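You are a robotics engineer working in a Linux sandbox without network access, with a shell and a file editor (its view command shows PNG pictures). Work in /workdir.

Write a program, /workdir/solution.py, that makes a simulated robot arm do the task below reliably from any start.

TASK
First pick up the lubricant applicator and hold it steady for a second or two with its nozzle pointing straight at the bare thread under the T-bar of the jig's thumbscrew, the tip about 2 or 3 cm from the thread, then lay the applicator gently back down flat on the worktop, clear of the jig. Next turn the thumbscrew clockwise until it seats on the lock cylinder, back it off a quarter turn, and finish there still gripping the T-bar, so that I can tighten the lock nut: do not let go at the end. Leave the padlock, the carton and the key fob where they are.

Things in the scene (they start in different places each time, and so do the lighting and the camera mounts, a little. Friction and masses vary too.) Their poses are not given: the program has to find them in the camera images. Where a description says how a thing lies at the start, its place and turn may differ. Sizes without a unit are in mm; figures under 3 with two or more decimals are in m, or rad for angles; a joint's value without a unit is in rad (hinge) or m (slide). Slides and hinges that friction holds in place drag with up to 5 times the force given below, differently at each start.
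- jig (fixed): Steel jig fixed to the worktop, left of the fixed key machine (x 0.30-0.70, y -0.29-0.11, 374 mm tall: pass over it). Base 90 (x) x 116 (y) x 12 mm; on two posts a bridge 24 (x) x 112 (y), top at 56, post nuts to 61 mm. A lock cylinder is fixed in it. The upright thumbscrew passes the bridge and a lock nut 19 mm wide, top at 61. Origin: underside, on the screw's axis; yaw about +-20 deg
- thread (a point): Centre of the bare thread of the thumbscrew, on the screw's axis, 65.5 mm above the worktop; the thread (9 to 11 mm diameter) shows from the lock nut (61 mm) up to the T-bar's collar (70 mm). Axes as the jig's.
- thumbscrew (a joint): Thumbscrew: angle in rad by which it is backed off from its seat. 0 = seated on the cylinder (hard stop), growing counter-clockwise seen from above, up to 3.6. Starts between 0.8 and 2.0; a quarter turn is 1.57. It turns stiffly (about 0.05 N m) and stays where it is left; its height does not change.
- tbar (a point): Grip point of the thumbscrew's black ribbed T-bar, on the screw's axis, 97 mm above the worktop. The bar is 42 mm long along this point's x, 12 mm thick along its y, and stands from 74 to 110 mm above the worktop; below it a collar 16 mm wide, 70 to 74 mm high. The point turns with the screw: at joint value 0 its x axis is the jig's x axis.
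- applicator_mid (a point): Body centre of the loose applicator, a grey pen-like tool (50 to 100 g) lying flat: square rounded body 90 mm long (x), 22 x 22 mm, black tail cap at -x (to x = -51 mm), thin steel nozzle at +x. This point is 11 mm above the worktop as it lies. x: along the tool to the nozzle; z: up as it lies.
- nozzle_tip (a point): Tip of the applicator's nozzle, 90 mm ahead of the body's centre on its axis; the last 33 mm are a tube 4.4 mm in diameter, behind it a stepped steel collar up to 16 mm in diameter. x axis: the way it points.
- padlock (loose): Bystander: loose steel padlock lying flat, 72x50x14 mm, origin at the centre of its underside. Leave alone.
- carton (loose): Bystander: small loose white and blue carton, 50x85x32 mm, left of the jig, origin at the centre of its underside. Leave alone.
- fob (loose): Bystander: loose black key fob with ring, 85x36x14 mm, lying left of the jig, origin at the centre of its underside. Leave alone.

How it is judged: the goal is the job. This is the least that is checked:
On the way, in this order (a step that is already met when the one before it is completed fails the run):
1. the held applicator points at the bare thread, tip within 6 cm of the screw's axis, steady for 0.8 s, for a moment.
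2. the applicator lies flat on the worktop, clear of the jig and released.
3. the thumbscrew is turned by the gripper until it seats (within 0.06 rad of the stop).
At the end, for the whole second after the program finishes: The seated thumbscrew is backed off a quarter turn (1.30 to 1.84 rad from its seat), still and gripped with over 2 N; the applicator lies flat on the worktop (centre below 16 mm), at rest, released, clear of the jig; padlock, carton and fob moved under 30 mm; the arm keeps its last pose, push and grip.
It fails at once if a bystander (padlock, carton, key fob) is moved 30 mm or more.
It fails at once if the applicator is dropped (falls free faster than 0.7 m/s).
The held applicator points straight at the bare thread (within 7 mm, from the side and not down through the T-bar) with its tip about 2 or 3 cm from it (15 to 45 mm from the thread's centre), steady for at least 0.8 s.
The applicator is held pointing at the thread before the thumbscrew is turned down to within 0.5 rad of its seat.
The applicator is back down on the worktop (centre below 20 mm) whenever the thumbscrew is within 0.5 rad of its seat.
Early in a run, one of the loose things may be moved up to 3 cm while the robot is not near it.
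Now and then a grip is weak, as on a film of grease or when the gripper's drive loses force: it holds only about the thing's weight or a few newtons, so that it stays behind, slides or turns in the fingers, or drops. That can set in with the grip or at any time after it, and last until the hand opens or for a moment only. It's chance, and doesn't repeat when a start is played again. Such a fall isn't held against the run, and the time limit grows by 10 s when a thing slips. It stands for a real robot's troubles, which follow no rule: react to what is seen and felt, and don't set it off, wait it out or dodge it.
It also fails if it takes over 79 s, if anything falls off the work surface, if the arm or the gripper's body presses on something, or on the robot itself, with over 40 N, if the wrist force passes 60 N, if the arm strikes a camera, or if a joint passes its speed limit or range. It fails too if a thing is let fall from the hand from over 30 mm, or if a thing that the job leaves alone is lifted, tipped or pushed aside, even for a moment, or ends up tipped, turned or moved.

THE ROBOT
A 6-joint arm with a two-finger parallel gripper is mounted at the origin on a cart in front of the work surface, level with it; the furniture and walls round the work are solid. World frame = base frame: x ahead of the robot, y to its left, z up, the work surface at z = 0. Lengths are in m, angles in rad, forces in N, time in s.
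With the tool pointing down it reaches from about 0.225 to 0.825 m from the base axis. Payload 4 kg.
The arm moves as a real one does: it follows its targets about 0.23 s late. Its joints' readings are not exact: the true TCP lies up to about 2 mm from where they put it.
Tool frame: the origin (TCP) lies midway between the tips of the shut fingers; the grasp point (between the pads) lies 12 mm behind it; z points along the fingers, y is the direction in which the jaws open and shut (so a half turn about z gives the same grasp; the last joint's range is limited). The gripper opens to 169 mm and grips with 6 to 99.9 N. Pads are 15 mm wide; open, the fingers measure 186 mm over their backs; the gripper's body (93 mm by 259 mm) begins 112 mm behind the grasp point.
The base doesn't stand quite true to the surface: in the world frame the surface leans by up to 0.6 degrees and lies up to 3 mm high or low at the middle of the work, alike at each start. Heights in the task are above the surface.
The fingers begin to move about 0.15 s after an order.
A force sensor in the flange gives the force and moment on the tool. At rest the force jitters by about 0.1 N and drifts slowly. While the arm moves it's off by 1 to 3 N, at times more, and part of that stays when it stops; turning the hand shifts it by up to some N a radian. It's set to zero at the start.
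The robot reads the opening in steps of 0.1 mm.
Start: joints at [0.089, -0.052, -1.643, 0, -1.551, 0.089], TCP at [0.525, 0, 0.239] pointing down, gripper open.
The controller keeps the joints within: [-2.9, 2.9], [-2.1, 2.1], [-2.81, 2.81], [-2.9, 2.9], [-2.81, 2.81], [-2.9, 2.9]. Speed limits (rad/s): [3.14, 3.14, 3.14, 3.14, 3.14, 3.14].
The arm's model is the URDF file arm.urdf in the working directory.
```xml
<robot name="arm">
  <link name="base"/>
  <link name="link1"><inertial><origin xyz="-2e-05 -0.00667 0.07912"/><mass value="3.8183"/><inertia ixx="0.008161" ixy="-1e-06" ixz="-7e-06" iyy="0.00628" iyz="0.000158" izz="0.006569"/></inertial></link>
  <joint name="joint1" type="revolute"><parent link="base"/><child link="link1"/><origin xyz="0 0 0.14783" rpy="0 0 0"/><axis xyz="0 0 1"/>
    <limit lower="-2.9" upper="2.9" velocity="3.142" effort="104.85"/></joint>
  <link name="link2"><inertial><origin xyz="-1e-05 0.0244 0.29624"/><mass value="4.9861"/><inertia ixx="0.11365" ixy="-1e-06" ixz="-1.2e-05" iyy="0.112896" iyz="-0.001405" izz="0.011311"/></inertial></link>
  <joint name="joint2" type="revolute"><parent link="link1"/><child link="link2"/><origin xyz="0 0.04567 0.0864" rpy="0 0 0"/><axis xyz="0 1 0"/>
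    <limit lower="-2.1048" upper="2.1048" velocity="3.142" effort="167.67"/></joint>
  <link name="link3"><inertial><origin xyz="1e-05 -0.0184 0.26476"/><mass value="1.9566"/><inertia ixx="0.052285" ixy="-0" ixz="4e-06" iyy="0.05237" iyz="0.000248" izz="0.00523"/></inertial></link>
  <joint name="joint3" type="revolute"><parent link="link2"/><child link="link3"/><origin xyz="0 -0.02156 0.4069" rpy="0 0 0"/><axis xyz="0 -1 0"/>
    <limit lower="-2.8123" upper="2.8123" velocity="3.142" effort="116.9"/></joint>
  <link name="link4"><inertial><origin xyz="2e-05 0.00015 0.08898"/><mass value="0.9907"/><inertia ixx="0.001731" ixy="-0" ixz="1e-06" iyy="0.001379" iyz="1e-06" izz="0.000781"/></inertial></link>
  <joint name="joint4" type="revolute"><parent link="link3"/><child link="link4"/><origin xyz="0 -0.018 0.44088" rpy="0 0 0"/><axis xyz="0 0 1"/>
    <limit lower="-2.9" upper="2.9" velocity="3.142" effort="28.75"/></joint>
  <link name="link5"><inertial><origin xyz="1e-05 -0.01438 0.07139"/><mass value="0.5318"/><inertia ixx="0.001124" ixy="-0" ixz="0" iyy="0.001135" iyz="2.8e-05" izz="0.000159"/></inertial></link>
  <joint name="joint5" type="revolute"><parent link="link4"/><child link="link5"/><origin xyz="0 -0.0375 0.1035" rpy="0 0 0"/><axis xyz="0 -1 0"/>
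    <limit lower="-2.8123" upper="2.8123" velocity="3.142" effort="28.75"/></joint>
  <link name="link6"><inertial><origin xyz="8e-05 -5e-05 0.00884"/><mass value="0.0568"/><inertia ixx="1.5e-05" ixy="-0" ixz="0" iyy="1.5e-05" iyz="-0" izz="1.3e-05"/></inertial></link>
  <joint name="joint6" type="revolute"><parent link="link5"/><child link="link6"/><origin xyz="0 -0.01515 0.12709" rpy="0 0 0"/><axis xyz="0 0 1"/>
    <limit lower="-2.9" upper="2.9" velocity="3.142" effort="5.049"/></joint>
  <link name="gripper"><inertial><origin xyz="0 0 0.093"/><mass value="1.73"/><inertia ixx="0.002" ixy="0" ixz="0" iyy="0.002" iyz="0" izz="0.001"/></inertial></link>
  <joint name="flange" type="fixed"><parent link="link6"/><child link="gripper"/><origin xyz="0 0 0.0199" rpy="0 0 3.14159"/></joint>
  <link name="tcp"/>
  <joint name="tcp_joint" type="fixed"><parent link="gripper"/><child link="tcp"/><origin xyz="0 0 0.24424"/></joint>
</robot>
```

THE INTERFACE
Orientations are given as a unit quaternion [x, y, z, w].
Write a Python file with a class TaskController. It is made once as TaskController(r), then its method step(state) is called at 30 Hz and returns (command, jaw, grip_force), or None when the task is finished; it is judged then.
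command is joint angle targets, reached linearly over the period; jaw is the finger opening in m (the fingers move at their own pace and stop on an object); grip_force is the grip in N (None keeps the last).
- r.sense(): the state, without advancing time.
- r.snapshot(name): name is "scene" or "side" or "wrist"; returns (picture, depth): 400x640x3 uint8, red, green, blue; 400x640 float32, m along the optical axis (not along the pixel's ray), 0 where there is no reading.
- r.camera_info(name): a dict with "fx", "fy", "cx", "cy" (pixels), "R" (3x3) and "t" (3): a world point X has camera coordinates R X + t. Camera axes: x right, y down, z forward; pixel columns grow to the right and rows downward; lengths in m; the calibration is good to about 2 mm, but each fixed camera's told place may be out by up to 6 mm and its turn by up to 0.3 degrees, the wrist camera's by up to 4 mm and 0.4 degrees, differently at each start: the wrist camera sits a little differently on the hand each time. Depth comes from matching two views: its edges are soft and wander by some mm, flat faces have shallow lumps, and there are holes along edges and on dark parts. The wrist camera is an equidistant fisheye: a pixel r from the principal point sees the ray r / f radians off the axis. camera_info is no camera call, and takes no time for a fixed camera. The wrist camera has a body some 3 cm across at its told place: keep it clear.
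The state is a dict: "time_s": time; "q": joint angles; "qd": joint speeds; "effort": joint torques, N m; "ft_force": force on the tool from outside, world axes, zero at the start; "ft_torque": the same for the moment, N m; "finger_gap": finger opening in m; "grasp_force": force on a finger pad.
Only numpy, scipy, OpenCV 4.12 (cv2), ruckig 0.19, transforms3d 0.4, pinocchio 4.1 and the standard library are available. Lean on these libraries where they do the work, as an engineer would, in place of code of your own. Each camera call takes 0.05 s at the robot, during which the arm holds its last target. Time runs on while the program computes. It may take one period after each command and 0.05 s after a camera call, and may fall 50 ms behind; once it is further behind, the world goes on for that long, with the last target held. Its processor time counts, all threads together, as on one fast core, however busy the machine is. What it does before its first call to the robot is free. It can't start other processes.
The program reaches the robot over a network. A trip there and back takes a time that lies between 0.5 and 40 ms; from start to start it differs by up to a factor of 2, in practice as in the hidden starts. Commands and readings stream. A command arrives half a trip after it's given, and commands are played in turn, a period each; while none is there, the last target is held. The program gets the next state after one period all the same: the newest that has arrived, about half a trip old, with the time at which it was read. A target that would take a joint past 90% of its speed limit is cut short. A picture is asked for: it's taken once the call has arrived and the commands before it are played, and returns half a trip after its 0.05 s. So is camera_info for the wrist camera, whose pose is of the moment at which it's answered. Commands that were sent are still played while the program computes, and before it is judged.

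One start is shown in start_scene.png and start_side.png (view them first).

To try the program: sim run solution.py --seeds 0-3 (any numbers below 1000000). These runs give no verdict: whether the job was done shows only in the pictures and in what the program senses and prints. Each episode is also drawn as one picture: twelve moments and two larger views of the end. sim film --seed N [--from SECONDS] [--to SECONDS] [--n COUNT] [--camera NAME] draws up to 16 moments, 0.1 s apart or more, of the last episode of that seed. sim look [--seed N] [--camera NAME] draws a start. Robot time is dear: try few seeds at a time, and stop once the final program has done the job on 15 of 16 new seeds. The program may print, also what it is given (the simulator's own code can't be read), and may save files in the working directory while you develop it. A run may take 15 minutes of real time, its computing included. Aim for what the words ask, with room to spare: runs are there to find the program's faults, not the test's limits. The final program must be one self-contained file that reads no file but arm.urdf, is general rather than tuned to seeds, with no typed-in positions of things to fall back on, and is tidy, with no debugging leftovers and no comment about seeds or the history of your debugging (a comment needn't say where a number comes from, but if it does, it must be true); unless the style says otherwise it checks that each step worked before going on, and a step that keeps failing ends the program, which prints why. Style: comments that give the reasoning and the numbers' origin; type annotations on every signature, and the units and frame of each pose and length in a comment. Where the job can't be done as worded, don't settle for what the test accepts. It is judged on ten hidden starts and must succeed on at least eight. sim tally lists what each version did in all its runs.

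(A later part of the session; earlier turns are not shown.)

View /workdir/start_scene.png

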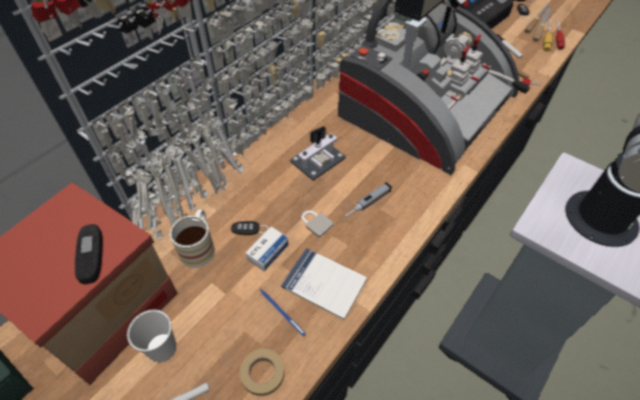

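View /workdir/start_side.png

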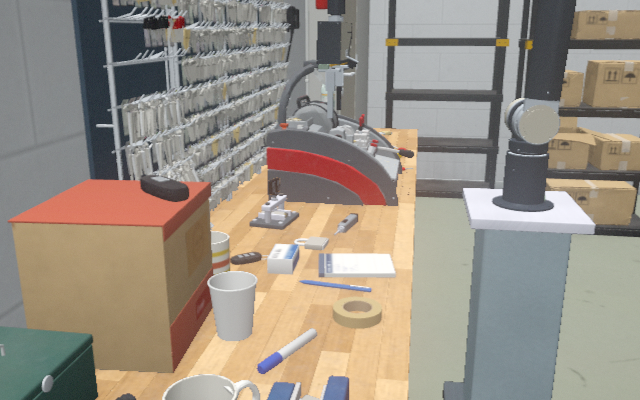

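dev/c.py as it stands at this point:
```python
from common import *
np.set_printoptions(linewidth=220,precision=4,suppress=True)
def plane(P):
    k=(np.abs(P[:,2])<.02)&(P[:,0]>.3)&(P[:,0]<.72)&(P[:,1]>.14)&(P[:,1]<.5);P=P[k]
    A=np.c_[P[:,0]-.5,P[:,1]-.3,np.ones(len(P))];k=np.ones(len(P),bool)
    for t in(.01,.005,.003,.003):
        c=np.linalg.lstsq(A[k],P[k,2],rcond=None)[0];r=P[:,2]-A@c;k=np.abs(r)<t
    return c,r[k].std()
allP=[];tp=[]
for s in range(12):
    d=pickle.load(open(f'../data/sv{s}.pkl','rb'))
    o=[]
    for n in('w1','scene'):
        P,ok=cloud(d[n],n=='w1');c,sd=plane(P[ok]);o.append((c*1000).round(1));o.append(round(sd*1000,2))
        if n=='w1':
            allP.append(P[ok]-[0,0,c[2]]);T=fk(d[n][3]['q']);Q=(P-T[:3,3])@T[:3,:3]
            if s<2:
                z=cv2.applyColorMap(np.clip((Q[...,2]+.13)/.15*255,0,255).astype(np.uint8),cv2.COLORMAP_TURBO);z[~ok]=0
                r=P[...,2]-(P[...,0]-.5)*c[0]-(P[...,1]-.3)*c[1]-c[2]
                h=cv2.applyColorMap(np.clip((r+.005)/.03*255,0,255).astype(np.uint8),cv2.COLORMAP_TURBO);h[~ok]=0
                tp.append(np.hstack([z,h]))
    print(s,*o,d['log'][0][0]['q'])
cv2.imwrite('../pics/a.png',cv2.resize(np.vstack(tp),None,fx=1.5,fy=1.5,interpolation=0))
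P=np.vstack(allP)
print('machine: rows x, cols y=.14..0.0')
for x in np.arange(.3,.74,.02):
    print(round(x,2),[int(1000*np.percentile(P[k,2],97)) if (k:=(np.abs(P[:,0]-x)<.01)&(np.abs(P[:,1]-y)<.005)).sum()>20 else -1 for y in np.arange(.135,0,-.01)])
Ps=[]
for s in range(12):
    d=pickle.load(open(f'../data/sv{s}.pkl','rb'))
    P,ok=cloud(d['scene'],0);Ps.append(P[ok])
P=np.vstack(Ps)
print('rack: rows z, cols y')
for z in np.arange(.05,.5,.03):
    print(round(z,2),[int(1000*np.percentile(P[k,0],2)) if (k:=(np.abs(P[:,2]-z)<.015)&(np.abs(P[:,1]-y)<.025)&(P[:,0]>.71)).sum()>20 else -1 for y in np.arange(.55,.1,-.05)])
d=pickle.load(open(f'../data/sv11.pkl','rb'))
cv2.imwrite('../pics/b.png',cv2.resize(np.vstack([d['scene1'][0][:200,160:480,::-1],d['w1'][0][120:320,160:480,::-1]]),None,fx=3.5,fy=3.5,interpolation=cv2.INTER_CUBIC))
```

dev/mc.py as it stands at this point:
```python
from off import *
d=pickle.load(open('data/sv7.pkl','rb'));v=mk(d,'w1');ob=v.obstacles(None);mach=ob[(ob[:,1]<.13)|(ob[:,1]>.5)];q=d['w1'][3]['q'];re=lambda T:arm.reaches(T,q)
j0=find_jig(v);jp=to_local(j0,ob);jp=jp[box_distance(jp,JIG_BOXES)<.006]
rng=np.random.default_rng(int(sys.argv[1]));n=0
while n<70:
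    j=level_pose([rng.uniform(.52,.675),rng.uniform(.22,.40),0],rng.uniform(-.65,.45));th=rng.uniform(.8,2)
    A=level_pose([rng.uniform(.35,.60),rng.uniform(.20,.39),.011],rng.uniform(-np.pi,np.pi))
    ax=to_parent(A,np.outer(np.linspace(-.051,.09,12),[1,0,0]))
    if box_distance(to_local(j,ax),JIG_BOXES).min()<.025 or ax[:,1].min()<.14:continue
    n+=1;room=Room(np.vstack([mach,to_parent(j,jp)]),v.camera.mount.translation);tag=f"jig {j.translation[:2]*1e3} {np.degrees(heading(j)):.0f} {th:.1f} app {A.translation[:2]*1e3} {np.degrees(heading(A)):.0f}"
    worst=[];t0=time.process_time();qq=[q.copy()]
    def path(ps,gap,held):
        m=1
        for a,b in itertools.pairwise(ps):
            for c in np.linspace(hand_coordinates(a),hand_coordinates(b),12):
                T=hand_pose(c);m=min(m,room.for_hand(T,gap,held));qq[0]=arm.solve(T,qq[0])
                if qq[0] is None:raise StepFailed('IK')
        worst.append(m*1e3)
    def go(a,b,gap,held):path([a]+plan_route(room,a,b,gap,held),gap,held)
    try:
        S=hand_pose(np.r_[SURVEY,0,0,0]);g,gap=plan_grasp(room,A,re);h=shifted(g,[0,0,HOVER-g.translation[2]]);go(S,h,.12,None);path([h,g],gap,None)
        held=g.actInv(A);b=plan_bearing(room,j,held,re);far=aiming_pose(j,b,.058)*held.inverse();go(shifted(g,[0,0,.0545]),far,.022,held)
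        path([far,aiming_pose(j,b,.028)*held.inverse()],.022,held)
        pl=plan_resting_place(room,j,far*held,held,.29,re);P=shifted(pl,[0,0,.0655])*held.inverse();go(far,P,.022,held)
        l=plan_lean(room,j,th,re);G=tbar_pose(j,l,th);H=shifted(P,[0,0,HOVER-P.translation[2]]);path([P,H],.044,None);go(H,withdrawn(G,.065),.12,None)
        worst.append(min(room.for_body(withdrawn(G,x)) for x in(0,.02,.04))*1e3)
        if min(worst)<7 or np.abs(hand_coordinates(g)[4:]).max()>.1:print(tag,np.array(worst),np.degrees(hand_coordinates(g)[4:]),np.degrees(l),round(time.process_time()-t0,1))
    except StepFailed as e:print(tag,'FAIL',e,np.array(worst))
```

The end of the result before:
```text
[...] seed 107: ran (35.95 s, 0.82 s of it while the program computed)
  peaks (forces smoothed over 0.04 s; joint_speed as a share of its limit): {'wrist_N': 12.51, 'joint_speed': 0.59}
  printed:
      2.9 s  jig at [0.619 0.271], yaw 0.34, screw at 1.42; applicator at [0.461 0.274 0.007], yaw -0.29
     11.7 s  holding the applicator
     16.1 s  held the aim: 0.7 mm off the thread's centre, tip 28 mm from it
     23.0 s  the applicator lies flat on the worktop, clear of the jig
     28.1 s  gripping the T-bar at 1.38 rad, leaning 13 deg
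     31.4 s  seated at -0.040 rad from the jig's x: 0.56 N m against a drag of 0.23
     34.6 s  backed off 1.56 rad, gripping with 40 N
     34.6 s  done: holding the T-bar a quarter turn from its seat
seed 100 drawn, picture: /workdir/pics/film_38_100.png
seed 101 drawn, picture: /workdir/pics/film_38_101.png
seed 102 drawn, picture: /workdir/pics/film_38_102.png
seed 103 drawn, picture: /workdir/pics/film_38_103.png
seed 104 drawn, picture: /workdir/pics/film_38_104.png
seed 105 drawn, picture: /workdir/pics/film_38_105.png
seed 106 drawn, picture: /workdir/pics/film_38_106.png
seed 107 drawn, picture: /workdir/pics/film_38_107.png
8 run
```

```bash
cd /workdir; grep -c "" solution.py; grep -E "^(def|class) |^    def " solution.py | sort | uniq -d; sed -n 827p solution.py
sed -i 's/rng.uniform(.52,.675),rng.uniform(.22,.40),0\],rng.uniform(-.65,.45)/rng.uniform(.49,.67),rng.uniform(.20,.26) if n%2 else rng.uniform(.2,.41),0],rng.uniform(-.75,.6)/; s/rng.uniform(.35,.60),rng.uniform(.20,.39)/rng.uniform(.33,.58),rng.uniform(.20,.39)/; s/room.for_hand(T,gap,held)/room.for_body(T),room.for_fingers(T,gap,held)/; s/if min(worst)<7 or .*>.1:/if min(worst)<5:/' dev/mc.py
export OMP_NUM_THREADS=1; for i in 1 2 3 4; do python3 dev/mc.py $i > /tmp/mc$i & done; wait; cat /tmp/mc?
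python3 -c "
import cv2,numpy as np
I=[cv2.imread(f'pics/film_38_{s}.png')[675:] for s in range(100,108)]
cv2.imwrite('pics/a.png',cv2.resize(np.vstack([np.hstack(I[i:i+2]) for i in range(0,8,2)]),None,fx=.8,fy=.8,interpolation=cv2.INTER_AREA))"
```

View /workdir/pics/a.png

```text
1123
        """Whether the pads press clearly less than ordered; a sound grip is a tenth short at most."""
jig [505.1 265.7] -23 1.7 app [419.8 216.6] -47 [36.3  4.5 27.4 20.2 40.  40.  40.  40. ] [0. 0.] [-0. -0.] 0.5
```

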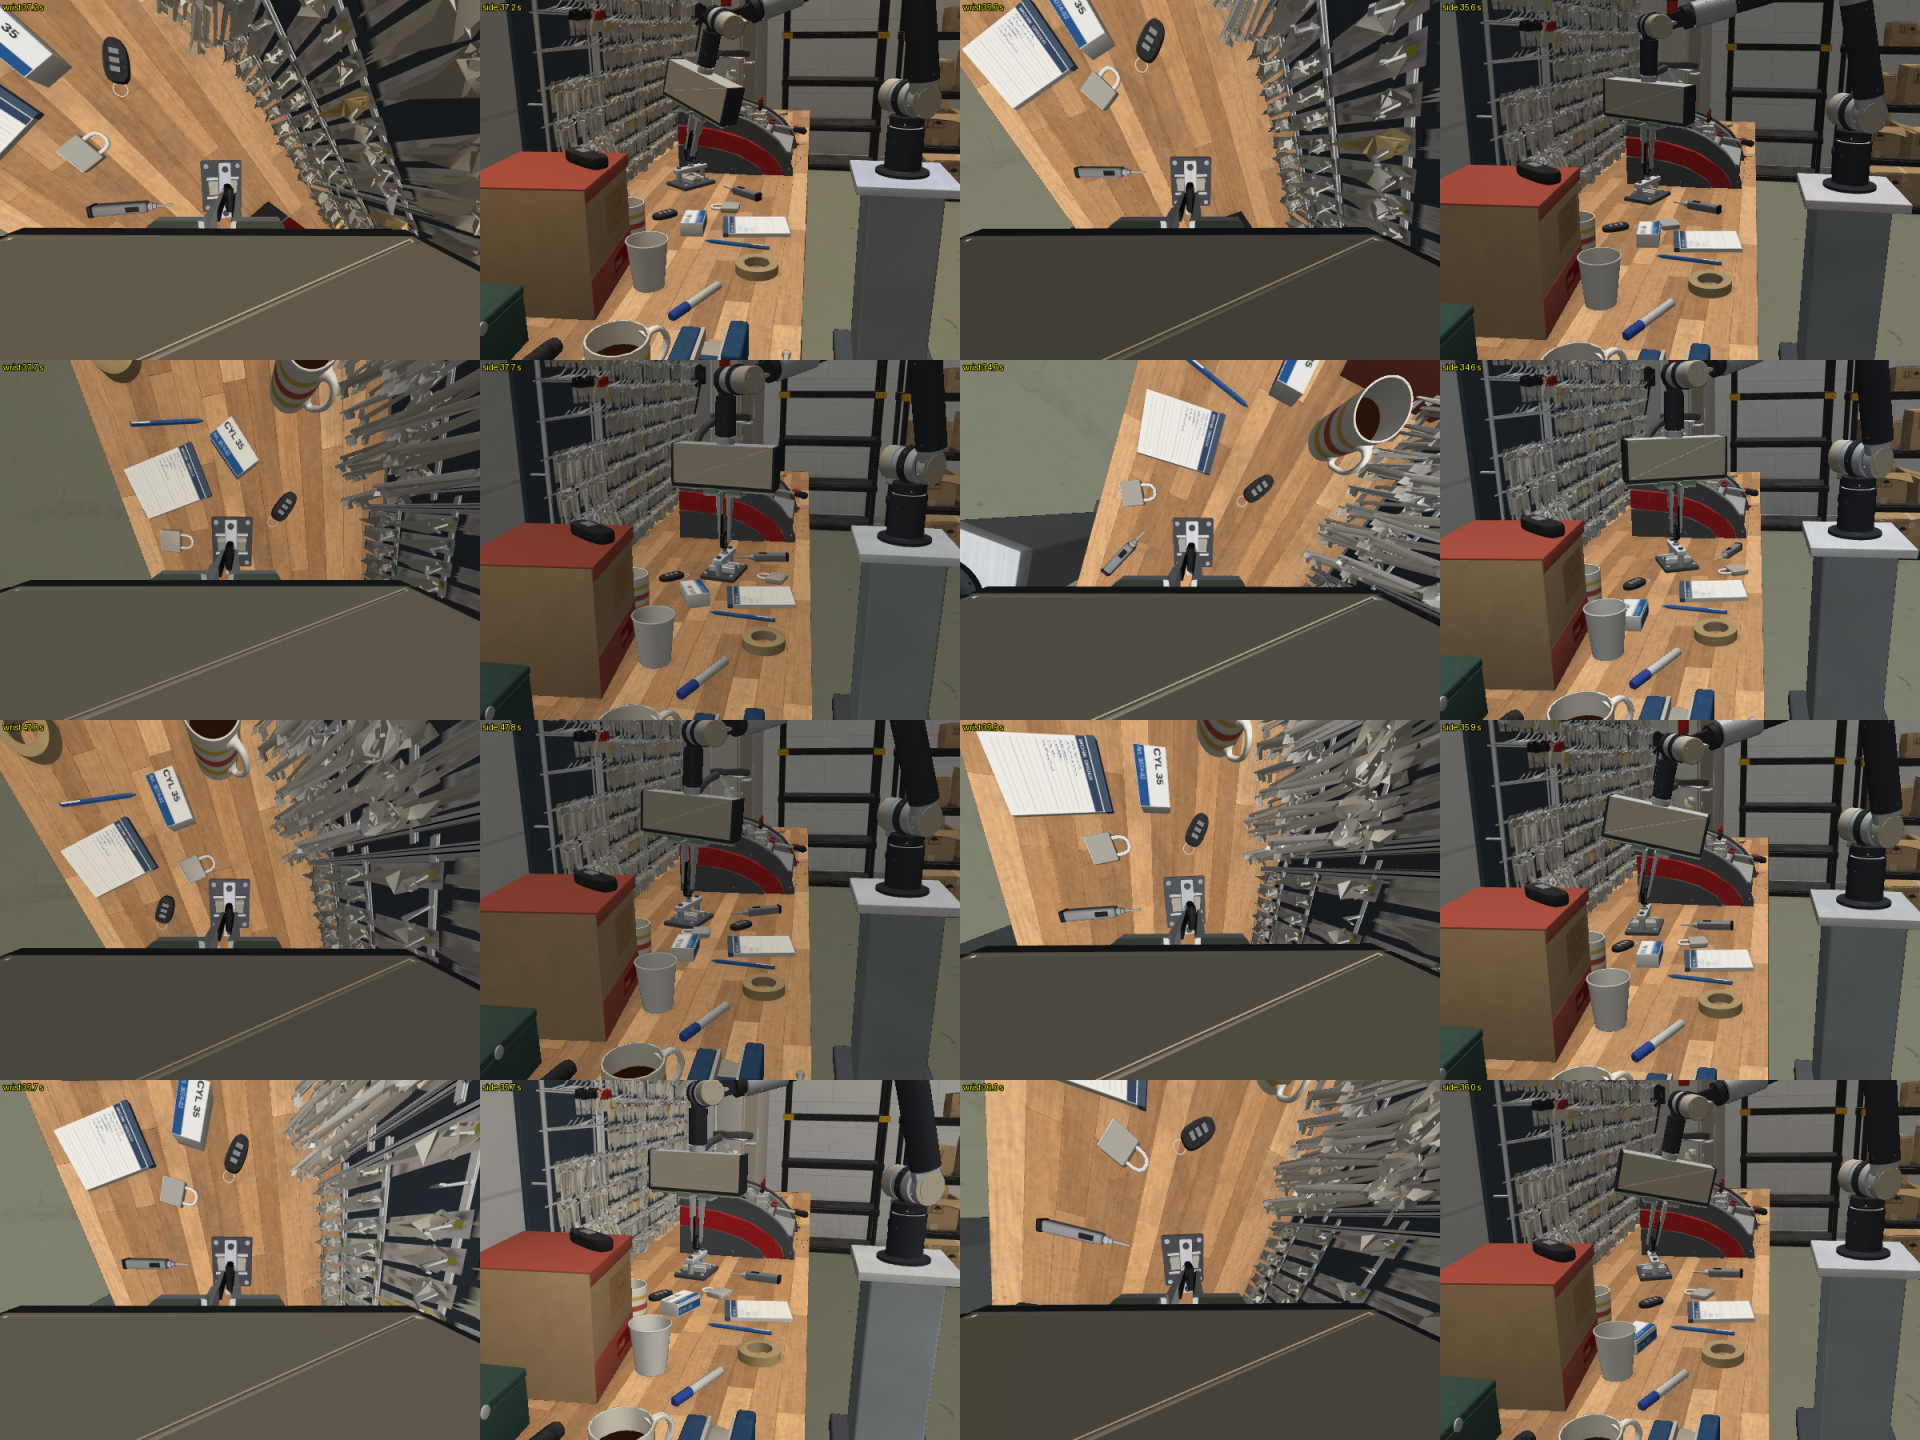

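```bash
cd /workdir; sim run solution.py --seeds 108-115; python3 -c "
import cv2,numpy as np,glob
I=[cv2.imread(glob.glob(f'pics/film_*_{s}.png')[0])[675:] for s in range(108,116)]
cv2.imwrite('pics/a.png',cv2.resize(np.vstack([np.hstack(I[i:i+2]) for i in range(0,8,2)]),None,fx=.8,fy=.8,interpolation=cv2.INTER_AREA))"
```

View /workdir/pics/a.png

```text
seed 108: ran (36.98 s, 0.75 s of it while the program computed)
  peaks (forces smoothed over 0.04 s; joint_speed as a share of its limit): {'wrist_N': 8.89, 'joint_speed': 0.56}
  printed:
      2.9 s  jig at [0.607 0.273], yaw 0.07, screw at 0.88; applicator at [0.448 0.282 0.006], yaw 2.98
     11.9 s  holding the applicator
     18.2 s  held the aim: 0.5 mm off the thread's centre, tip 29 mm from it
     25.1 s  the applicator lies flat on the worktop, clear of the jig
     29.7 s  gripping the T-bar at 0.88 rad, leaning 5 deg
     32.5 s  seated at -0.024 rad from the jig's x: 0.53 N m against a drag of 0.21
     35.6 s  backed off 1.56 rad, gripping with 41 N
     35.6 s  done: holding the T-bar a quarter turn from its seat
seed 109: ran (38.53 s, 0.88 s of it while the program computed)
  peaks (forces smoothed over 0.04 s; joint_speed as a share of its limit): {'wrist_N': 6.42, 'joint_speed': 0.54}
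  printed:
      2.9 s  jig at [0.595 0.36 ], yaw 0.33, screw at 1.02; applicator at [0.481 0.254 0.01 ], yaw 2.95
     13.2 s  holding the applicator
     19.4 s  held the aim: 0.2 mm off the thread's centre, tip 29 mm from it
     26.3 s  the applicator lies flat on the worktop, clear of the jig
     31.1 s  gripping the T-bar at 1.08 rad, leaning 2 deg
     34.0 s  seated at -0.024 rad from the jig's x: 0.74 N m against a drag of 0.29
     37.2 s  backed off 1.56 rad, gripping with 40 N
     37.2 s  done: holding the T-bar a quarter turn from its seat
seed 110: ran (37.62 s, 0.84 s of it while the program computed)
  peaks (forces smoothed over 0.04 s; joint_speed as a share of its limit): {'wrist_N': 10.33, 'joint_speed': 0.55}
  printed:
      2.9 s  jig at [0.639 0.258], yaw -0.34, screw at 1.05; applicator at [0.539 0.358 0.011], yaw 1.69
     11.9 s  holding the applicator
     17.2 s  held the aim: 0.2 mm off the thread's centre, tip 28 mm from it
     24.0 s  the applicator lies flat on the worktop, clear of the jig
     30.2 s  gripping the T-bar at 1.05 rad, leaning 17 deg
     33.1 s  seated at -0.033 rad from the jig's x: 0.48 N m against a drag of 0.22
     36.3 s  backed off 1.56 rad, gripping with 44 N
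     36.3 s  done: holding the T-bar a quarter turn from its seat
seed 111: ran (38.08 s, 0.64 s of it while the program computed)
  peaks (forces smoothed over 0.04 s; joint_speed as a share of its limit): {'wrist_N': 11.15, 'joint_speed': 0.6}
  printed:
      2.9 s  jig at [0.553 0.331], yaw -0.04, screw at 1.81; applicator at [0.404 0.377 0.011], yaw -1.20
     11.7 s  holding the applicator
     16.6 s  held the aim: 0.7 mm off the thread's centre, tip 29 mm from it
     23.9 s  the applicator lies flat on the worktop, clear of the jig
     29.8 s  gripping the T-bar at 1.83 rad, leaning 0 deg
     33.5 s  seated at -0.022 rad from the jig's x: 0.71 N m against a drag of 0.12
     36.8 s  backed off 1.56 rad, gripping with 40 N
     36.8 s  done: holding the T-bar a quarter turn from its seat
seed 112: ran (46.16 s, 0.92 s of it while the program computed)
  peaks (forces smoothed over 0.04 s; joint_speed as a share of its limit): {'wrist_N': 8.33, 'joint_speed': 0.58}
  printed:
      2.9 s  jig at [0.571 0.241], yaw 0.13, screw at 1.91; applicator at [0.363 0.322 0.01 ], yaw 0.14
     10.1 s  trying again: the fingers got no firm hold of the applicator
     13.0 s  jig at [0.571 0.241], yaw 0.13, screw at 1.94; applicator at [0.367 0.337 0.011], yaw 0.14
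     20.6 s  holding the applicator
     25.0 s  held the aim: 0.9 mm off the thread's centre, tip 28 mm from it
     32.0 s  the applicator lies flat on the worktop, clear of the jig
     37.8 s  gripping the T-bar at 1.95 rad, leaning 1 deg
     41.6 s  seated at -0.028 rad from the jig's x: 0.45 N m against a drag of 0.22
     44.8 s  backed off 1.56 rad, gripping with 40 N
     44.8 s  done: holding the T-bar a quarter turn from its seat
seed 113: ran (37.13 s, 0.72 s of it while the program computed)
  peaks (forces smoothed over 0.04 s; joint_speed as a share of its limit): {'wrist_N': 9.52, 'joint_speed': 0.57}
  printed:
      2.9 s  jig at [0.629 0.285], yaw -0.15, screw at 1.35; applicator at [0.418 0.301 0.011], yaw 1.51
     12.3 s  holding the applicator
     17.5 s  held the aim: 0.3 mm off the thread's centre, tip 28 mm from it
     24.5 s  the applicator lies flat on the worktop, clear of the jig
     29.4 s  gripping the T-bar at 1.33 rad, leaning 13 deg
     32.6 s  seated at -0.022 rad from the jig's x: 0.43 N m against a drag of 0.04
     35.8 s  backed off 1.56 rad, gripping with 42 N
     35.8 s  done: holding the T-bar a quarter turn from its seat
seed 114: ran (36.89 s, 0.56 s of it while the program computed)
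  peaks (forces smoothed over 0.04 s; joint_speed as a share of its limit): {'wrist_N': 16.05, 'joint_speed': 0.6}
  printed:
      2.9 s  jig at [0.646 0.222], yaw -0.26, screw at 1.39; applicator at [0.504 0.453 0.008], yaw -2.34
     11.4 s  holding the applicator
     16.9 s  held the aim: 0.3 mm off the thread's centre, tip 28 mm from it
     24.2 s  the applicator lies flat on the worktop, clear of the jig
     29.1 s  gripping the T-bar at 1.38 rad, leaning 22 deg
     32.4 s  seated at -0.039 rad from the jig's x: 0.44 N m against a drag of 0.15
     35.6 s  backed off 1.56 rad, gripping with 42 N
     35.6 s  done: holding the T-bar a quarter turn from its seat
seed 115: ran (35.62 s, 0.76 s of it while the program computed)
  peaks (forces smoothed over 0.04 s; joint_speed as a share of its limit): {'wrist_N': 10.34, 'joint_speed': 0.57}
  printed:
      2.9 s  jig at [0.625 0.323], yaw -0.08, screw at 1.20; applicator at [0.482 0.3   0.006], yaw 0.69
     11.4 s  holding the applicator
     16.0 s  held the aim: 1.0 mm off the thread's centre, tip 28 mm from it
     22.9 s  the applicator lies flat on the worktop, clear of the jig
     28.1 s  gripping the T-bar at 1.20 rad, leaning 11 deg
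     31.1 s  seated at -0.026 rad from the jig's x: 0.57 N m against a drag of 0.21
     34.3 s  backed off 1.56 rad, gripping with 42 N
     34.3 s  done: holding the T-bar a quarter turn from its seat
seed 108 drawn, picture: /workdir/pics/film_46_108.png
seed 109 drawn, picture: /workdir/pics/film_46_109.png
seed 110 drawn, picture: /workdir/pics/film_46_110.png
seed 111 drawn, picture: /workdir/pics/film_46_111.png
seed 112 drawn, picture: /workdir/pics/film_46_112.png
seed 113 drawn, picture: /workdir/pics/film_46_113.png
seed 114 drawn, picture: /workdir/pics/film_46_114.png
seed 115 drawn, picture: /workdir/pics/film_46_115.png
8 run
```

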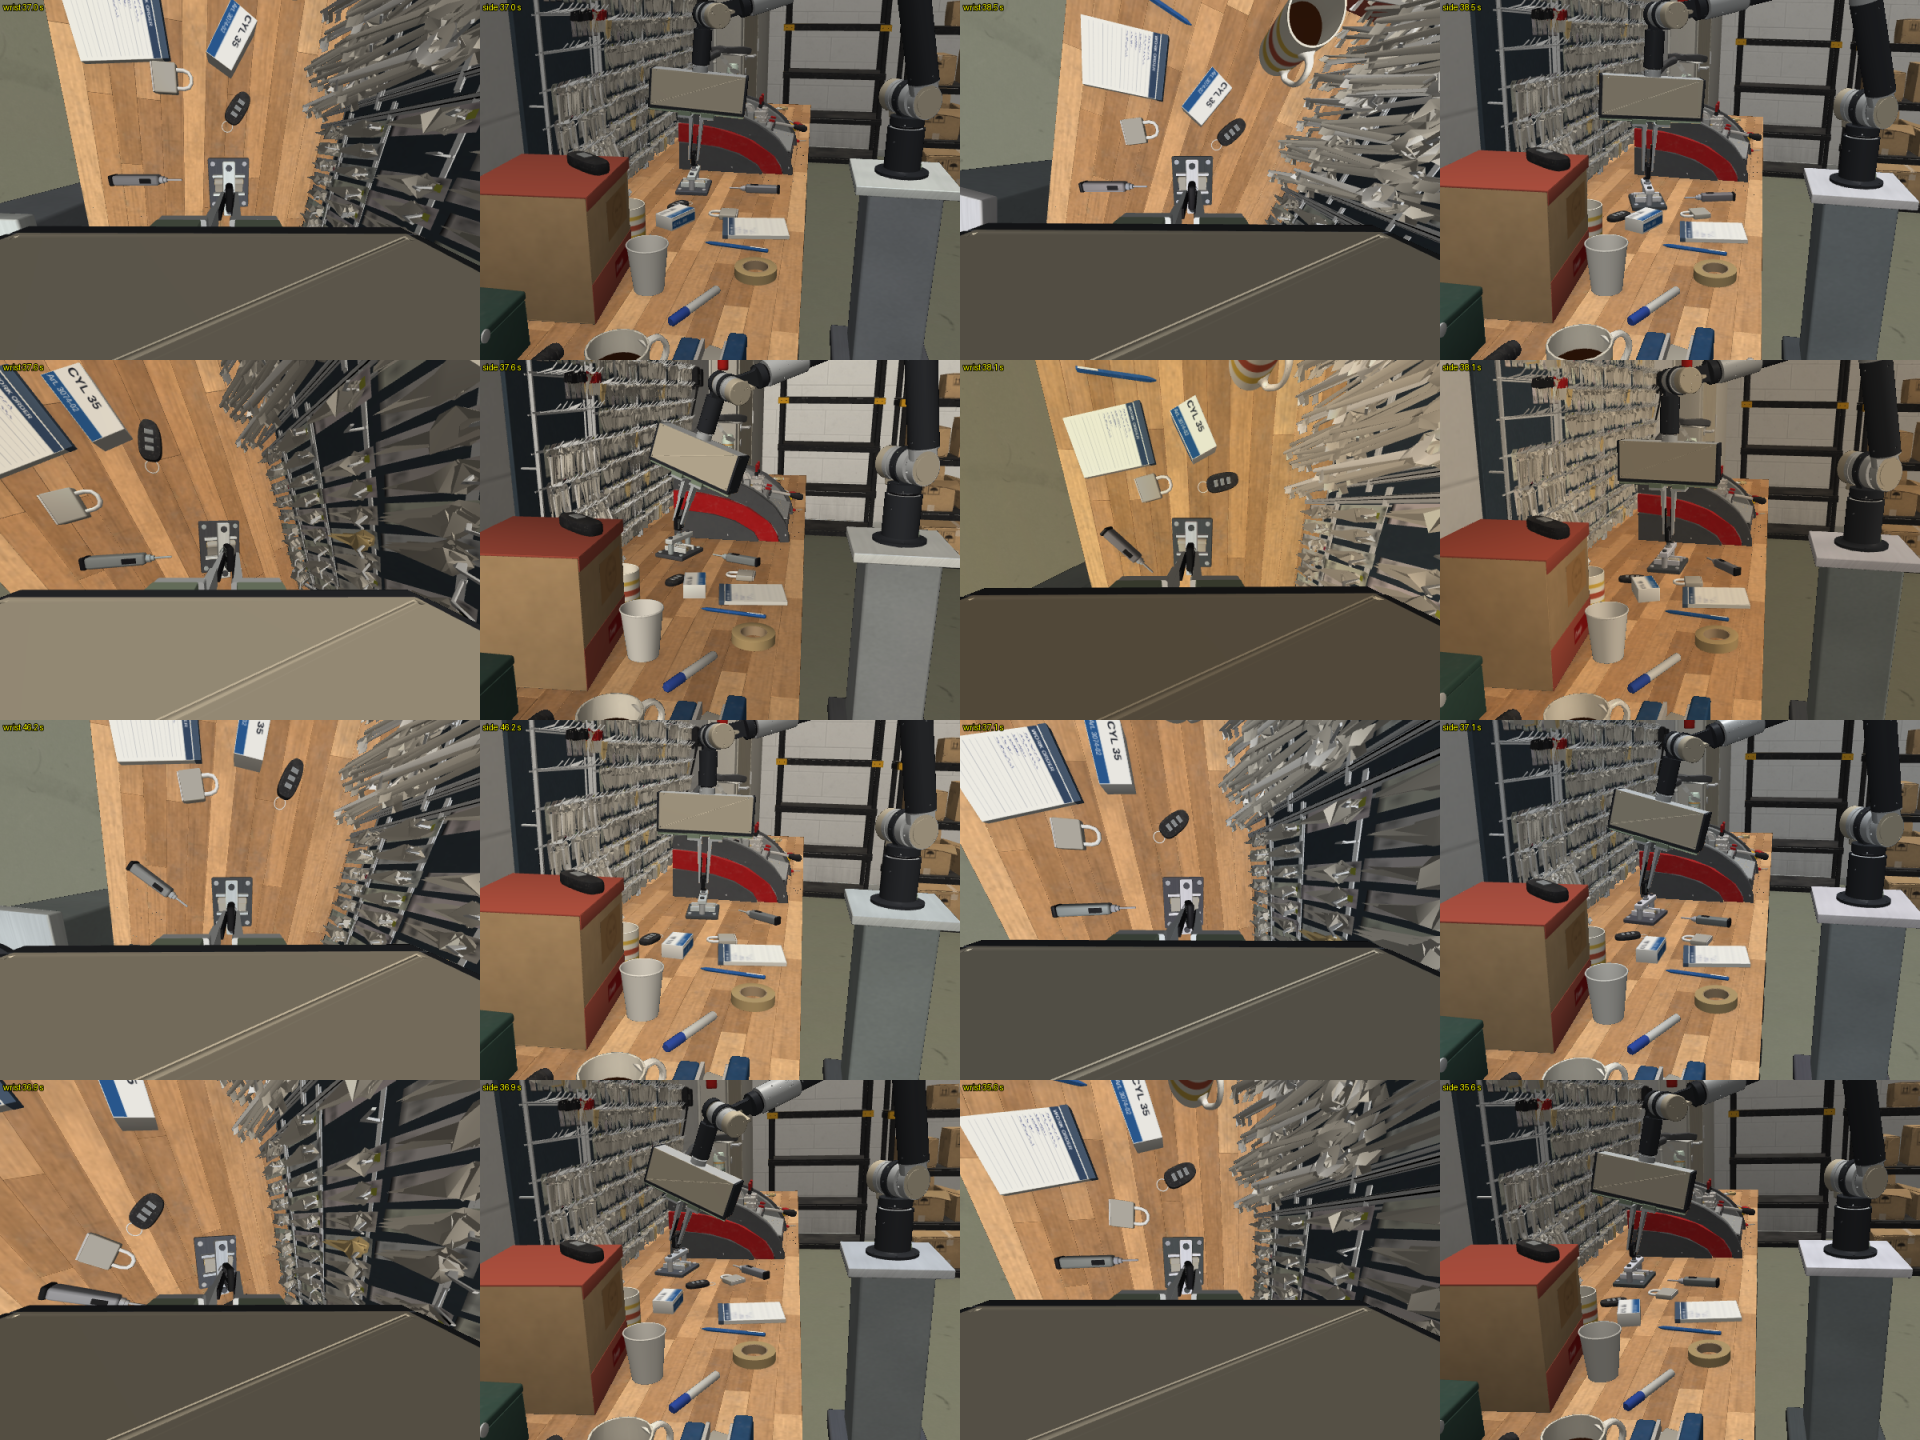

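```bash
cd /workdir; python3 -c "
import cv2,numpy as np,glob
o=[]
for s in range(100,116):
    I=cv2.imread(glob.glob(f'pics/film_*_{s}.png')[0]);a=I[60:170,70:200];b=I[510:620,970:1100]
    o.append(cv2.resize(np.hstack([b,np.clip(cv2.absdiff(a,b)*3.,0,255).astype(np.uint8)]),None,fx=1.9,fy=1.9,interpolation=cv2.INTER_CUBIC));cv2.putText(o[-1],str(s),(5,20),0,.7,(0,255,255),2)
cv2.imwrite('pics/a.png',np.vstack([np.hstack(o[i:i+4]) for i in range(0,16,4)]))"; sim tally | tail -25; grep -n -i -E "seed|debug|pickle|todo" solution.py
```

View /workdir/pics/a.png

```text
version 1, dev/grab0.py: 1 runs, on seeds 0; peak wrist force 0 N, highest fall 0 mm, largest shift of a thing to be left alone 0 mm
version 2, dev/grab1.py: 12 runs, on seeds 0-11; peak wrist force 2 N, highest fall 0 mm, largest shift of a thing to be left alone 0 mm
version 3, dev/grab2.py: 4 runs, on seeds 0,2,5-6; peak wrist force 24 N, highest fall 0 mm, largest shift of a thing to be left alone 0 mm
version 4, dev/probe.py: 1 runs, on seeds 6; peak wrist force 32 N, highest fall 0 mm, largest shift of a thing to be left alone 0 mm
version 5, dev/probe.py: 1 runs, on seeds 7; peak wrist force 40 N, highest fall 0 mm, largest shift of a thing to be left alone 0 mm
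version 6, dev/probe.py: 1 runs, on seeds 7; peak wrist force 12 N, highest fall 0 mm, largest shift of a thing to be left alone 0 mm
version 7, dev/dbg.py: 2 runs, on seeds 0,7; peak wrist force 16 N, highest fall 0 mm, largest shift of a thing to be left alone 0 mm
version 8, dev/dbg.py: 4 runs, on seeds 1,5,8,11; peak wrist force 16 N, highest fall 0 mm, largest shift of a thing to be left alone 0 mm
version 9, dev/dbg.py: 2 runs, on seeds 0,2; peak wrist force 16 N, highest fall 0 mm, largest shift of a thing to be left alone 0 mm
version 10, dev/dbg.py: 1 runs, on seeds 6; peak wrist force 11 N, highest fall 2 mm, largest shift of a thing to be left alone 0 mm
version 11, dev/dbg.py: 1 runs, on seeds 3; peak wrist force 9 N, highest fall 0 mm, largest shift of a thing to be left alone 0 mm
version 12, solution.py as it stands: 16 runs, on seeds 100-115; peak wrist force 16 N, highest fall 0 mm, largest shift of a thing to be left alone 0 mm
```

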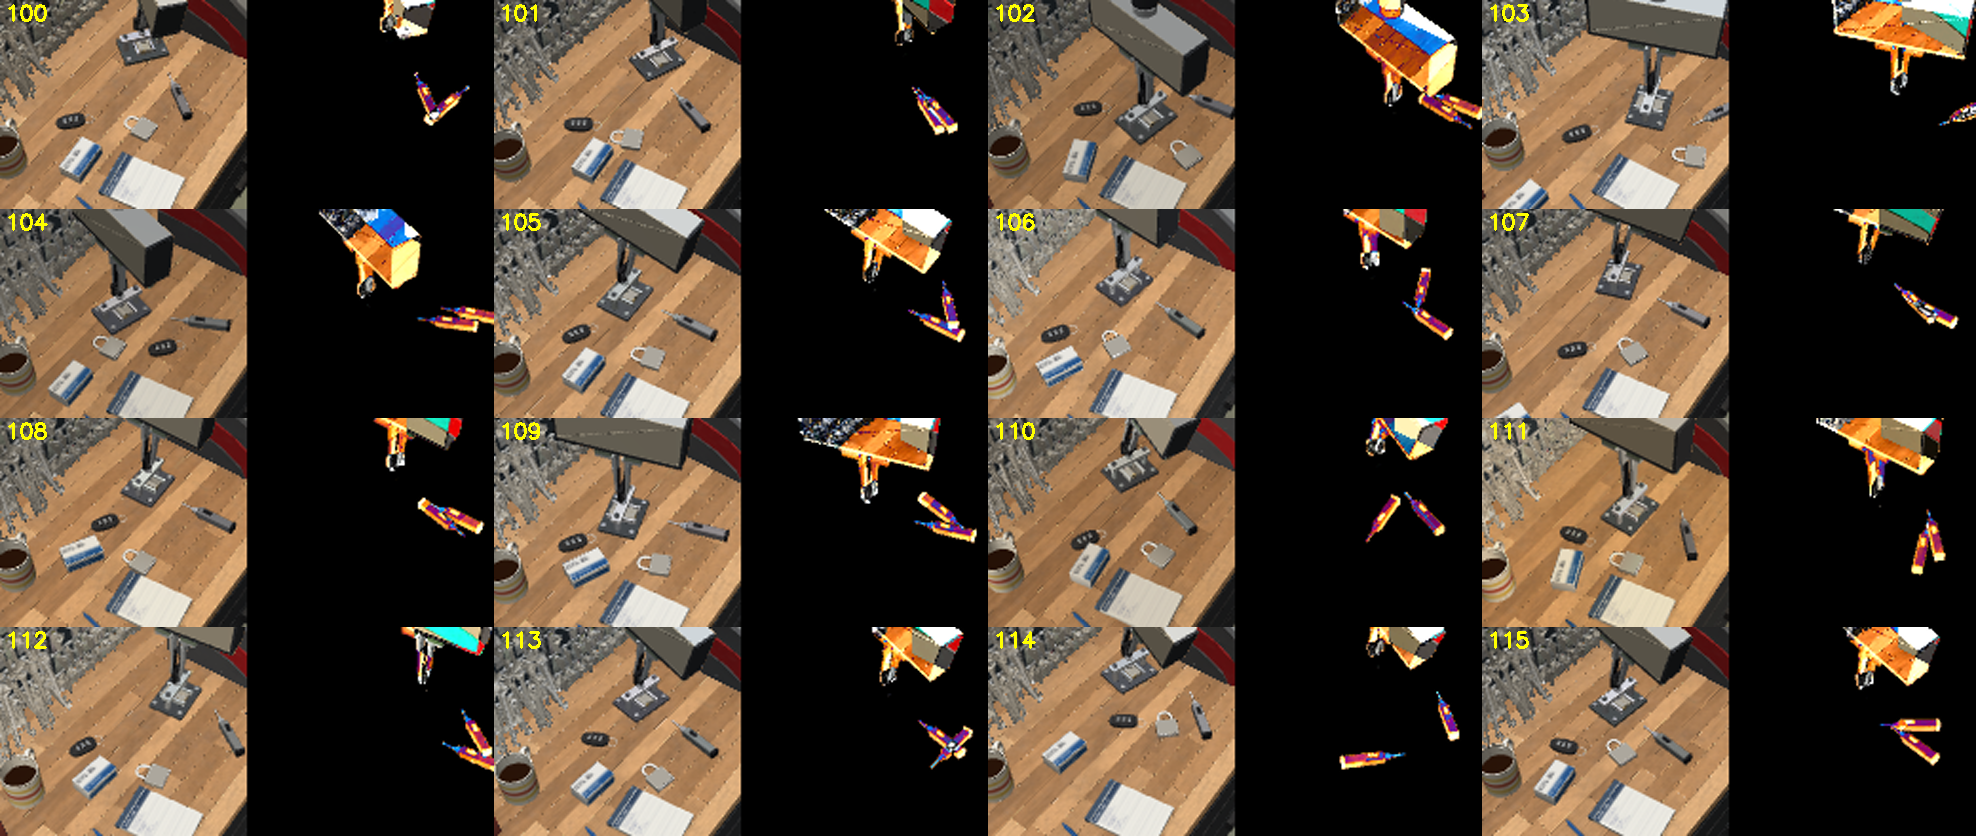

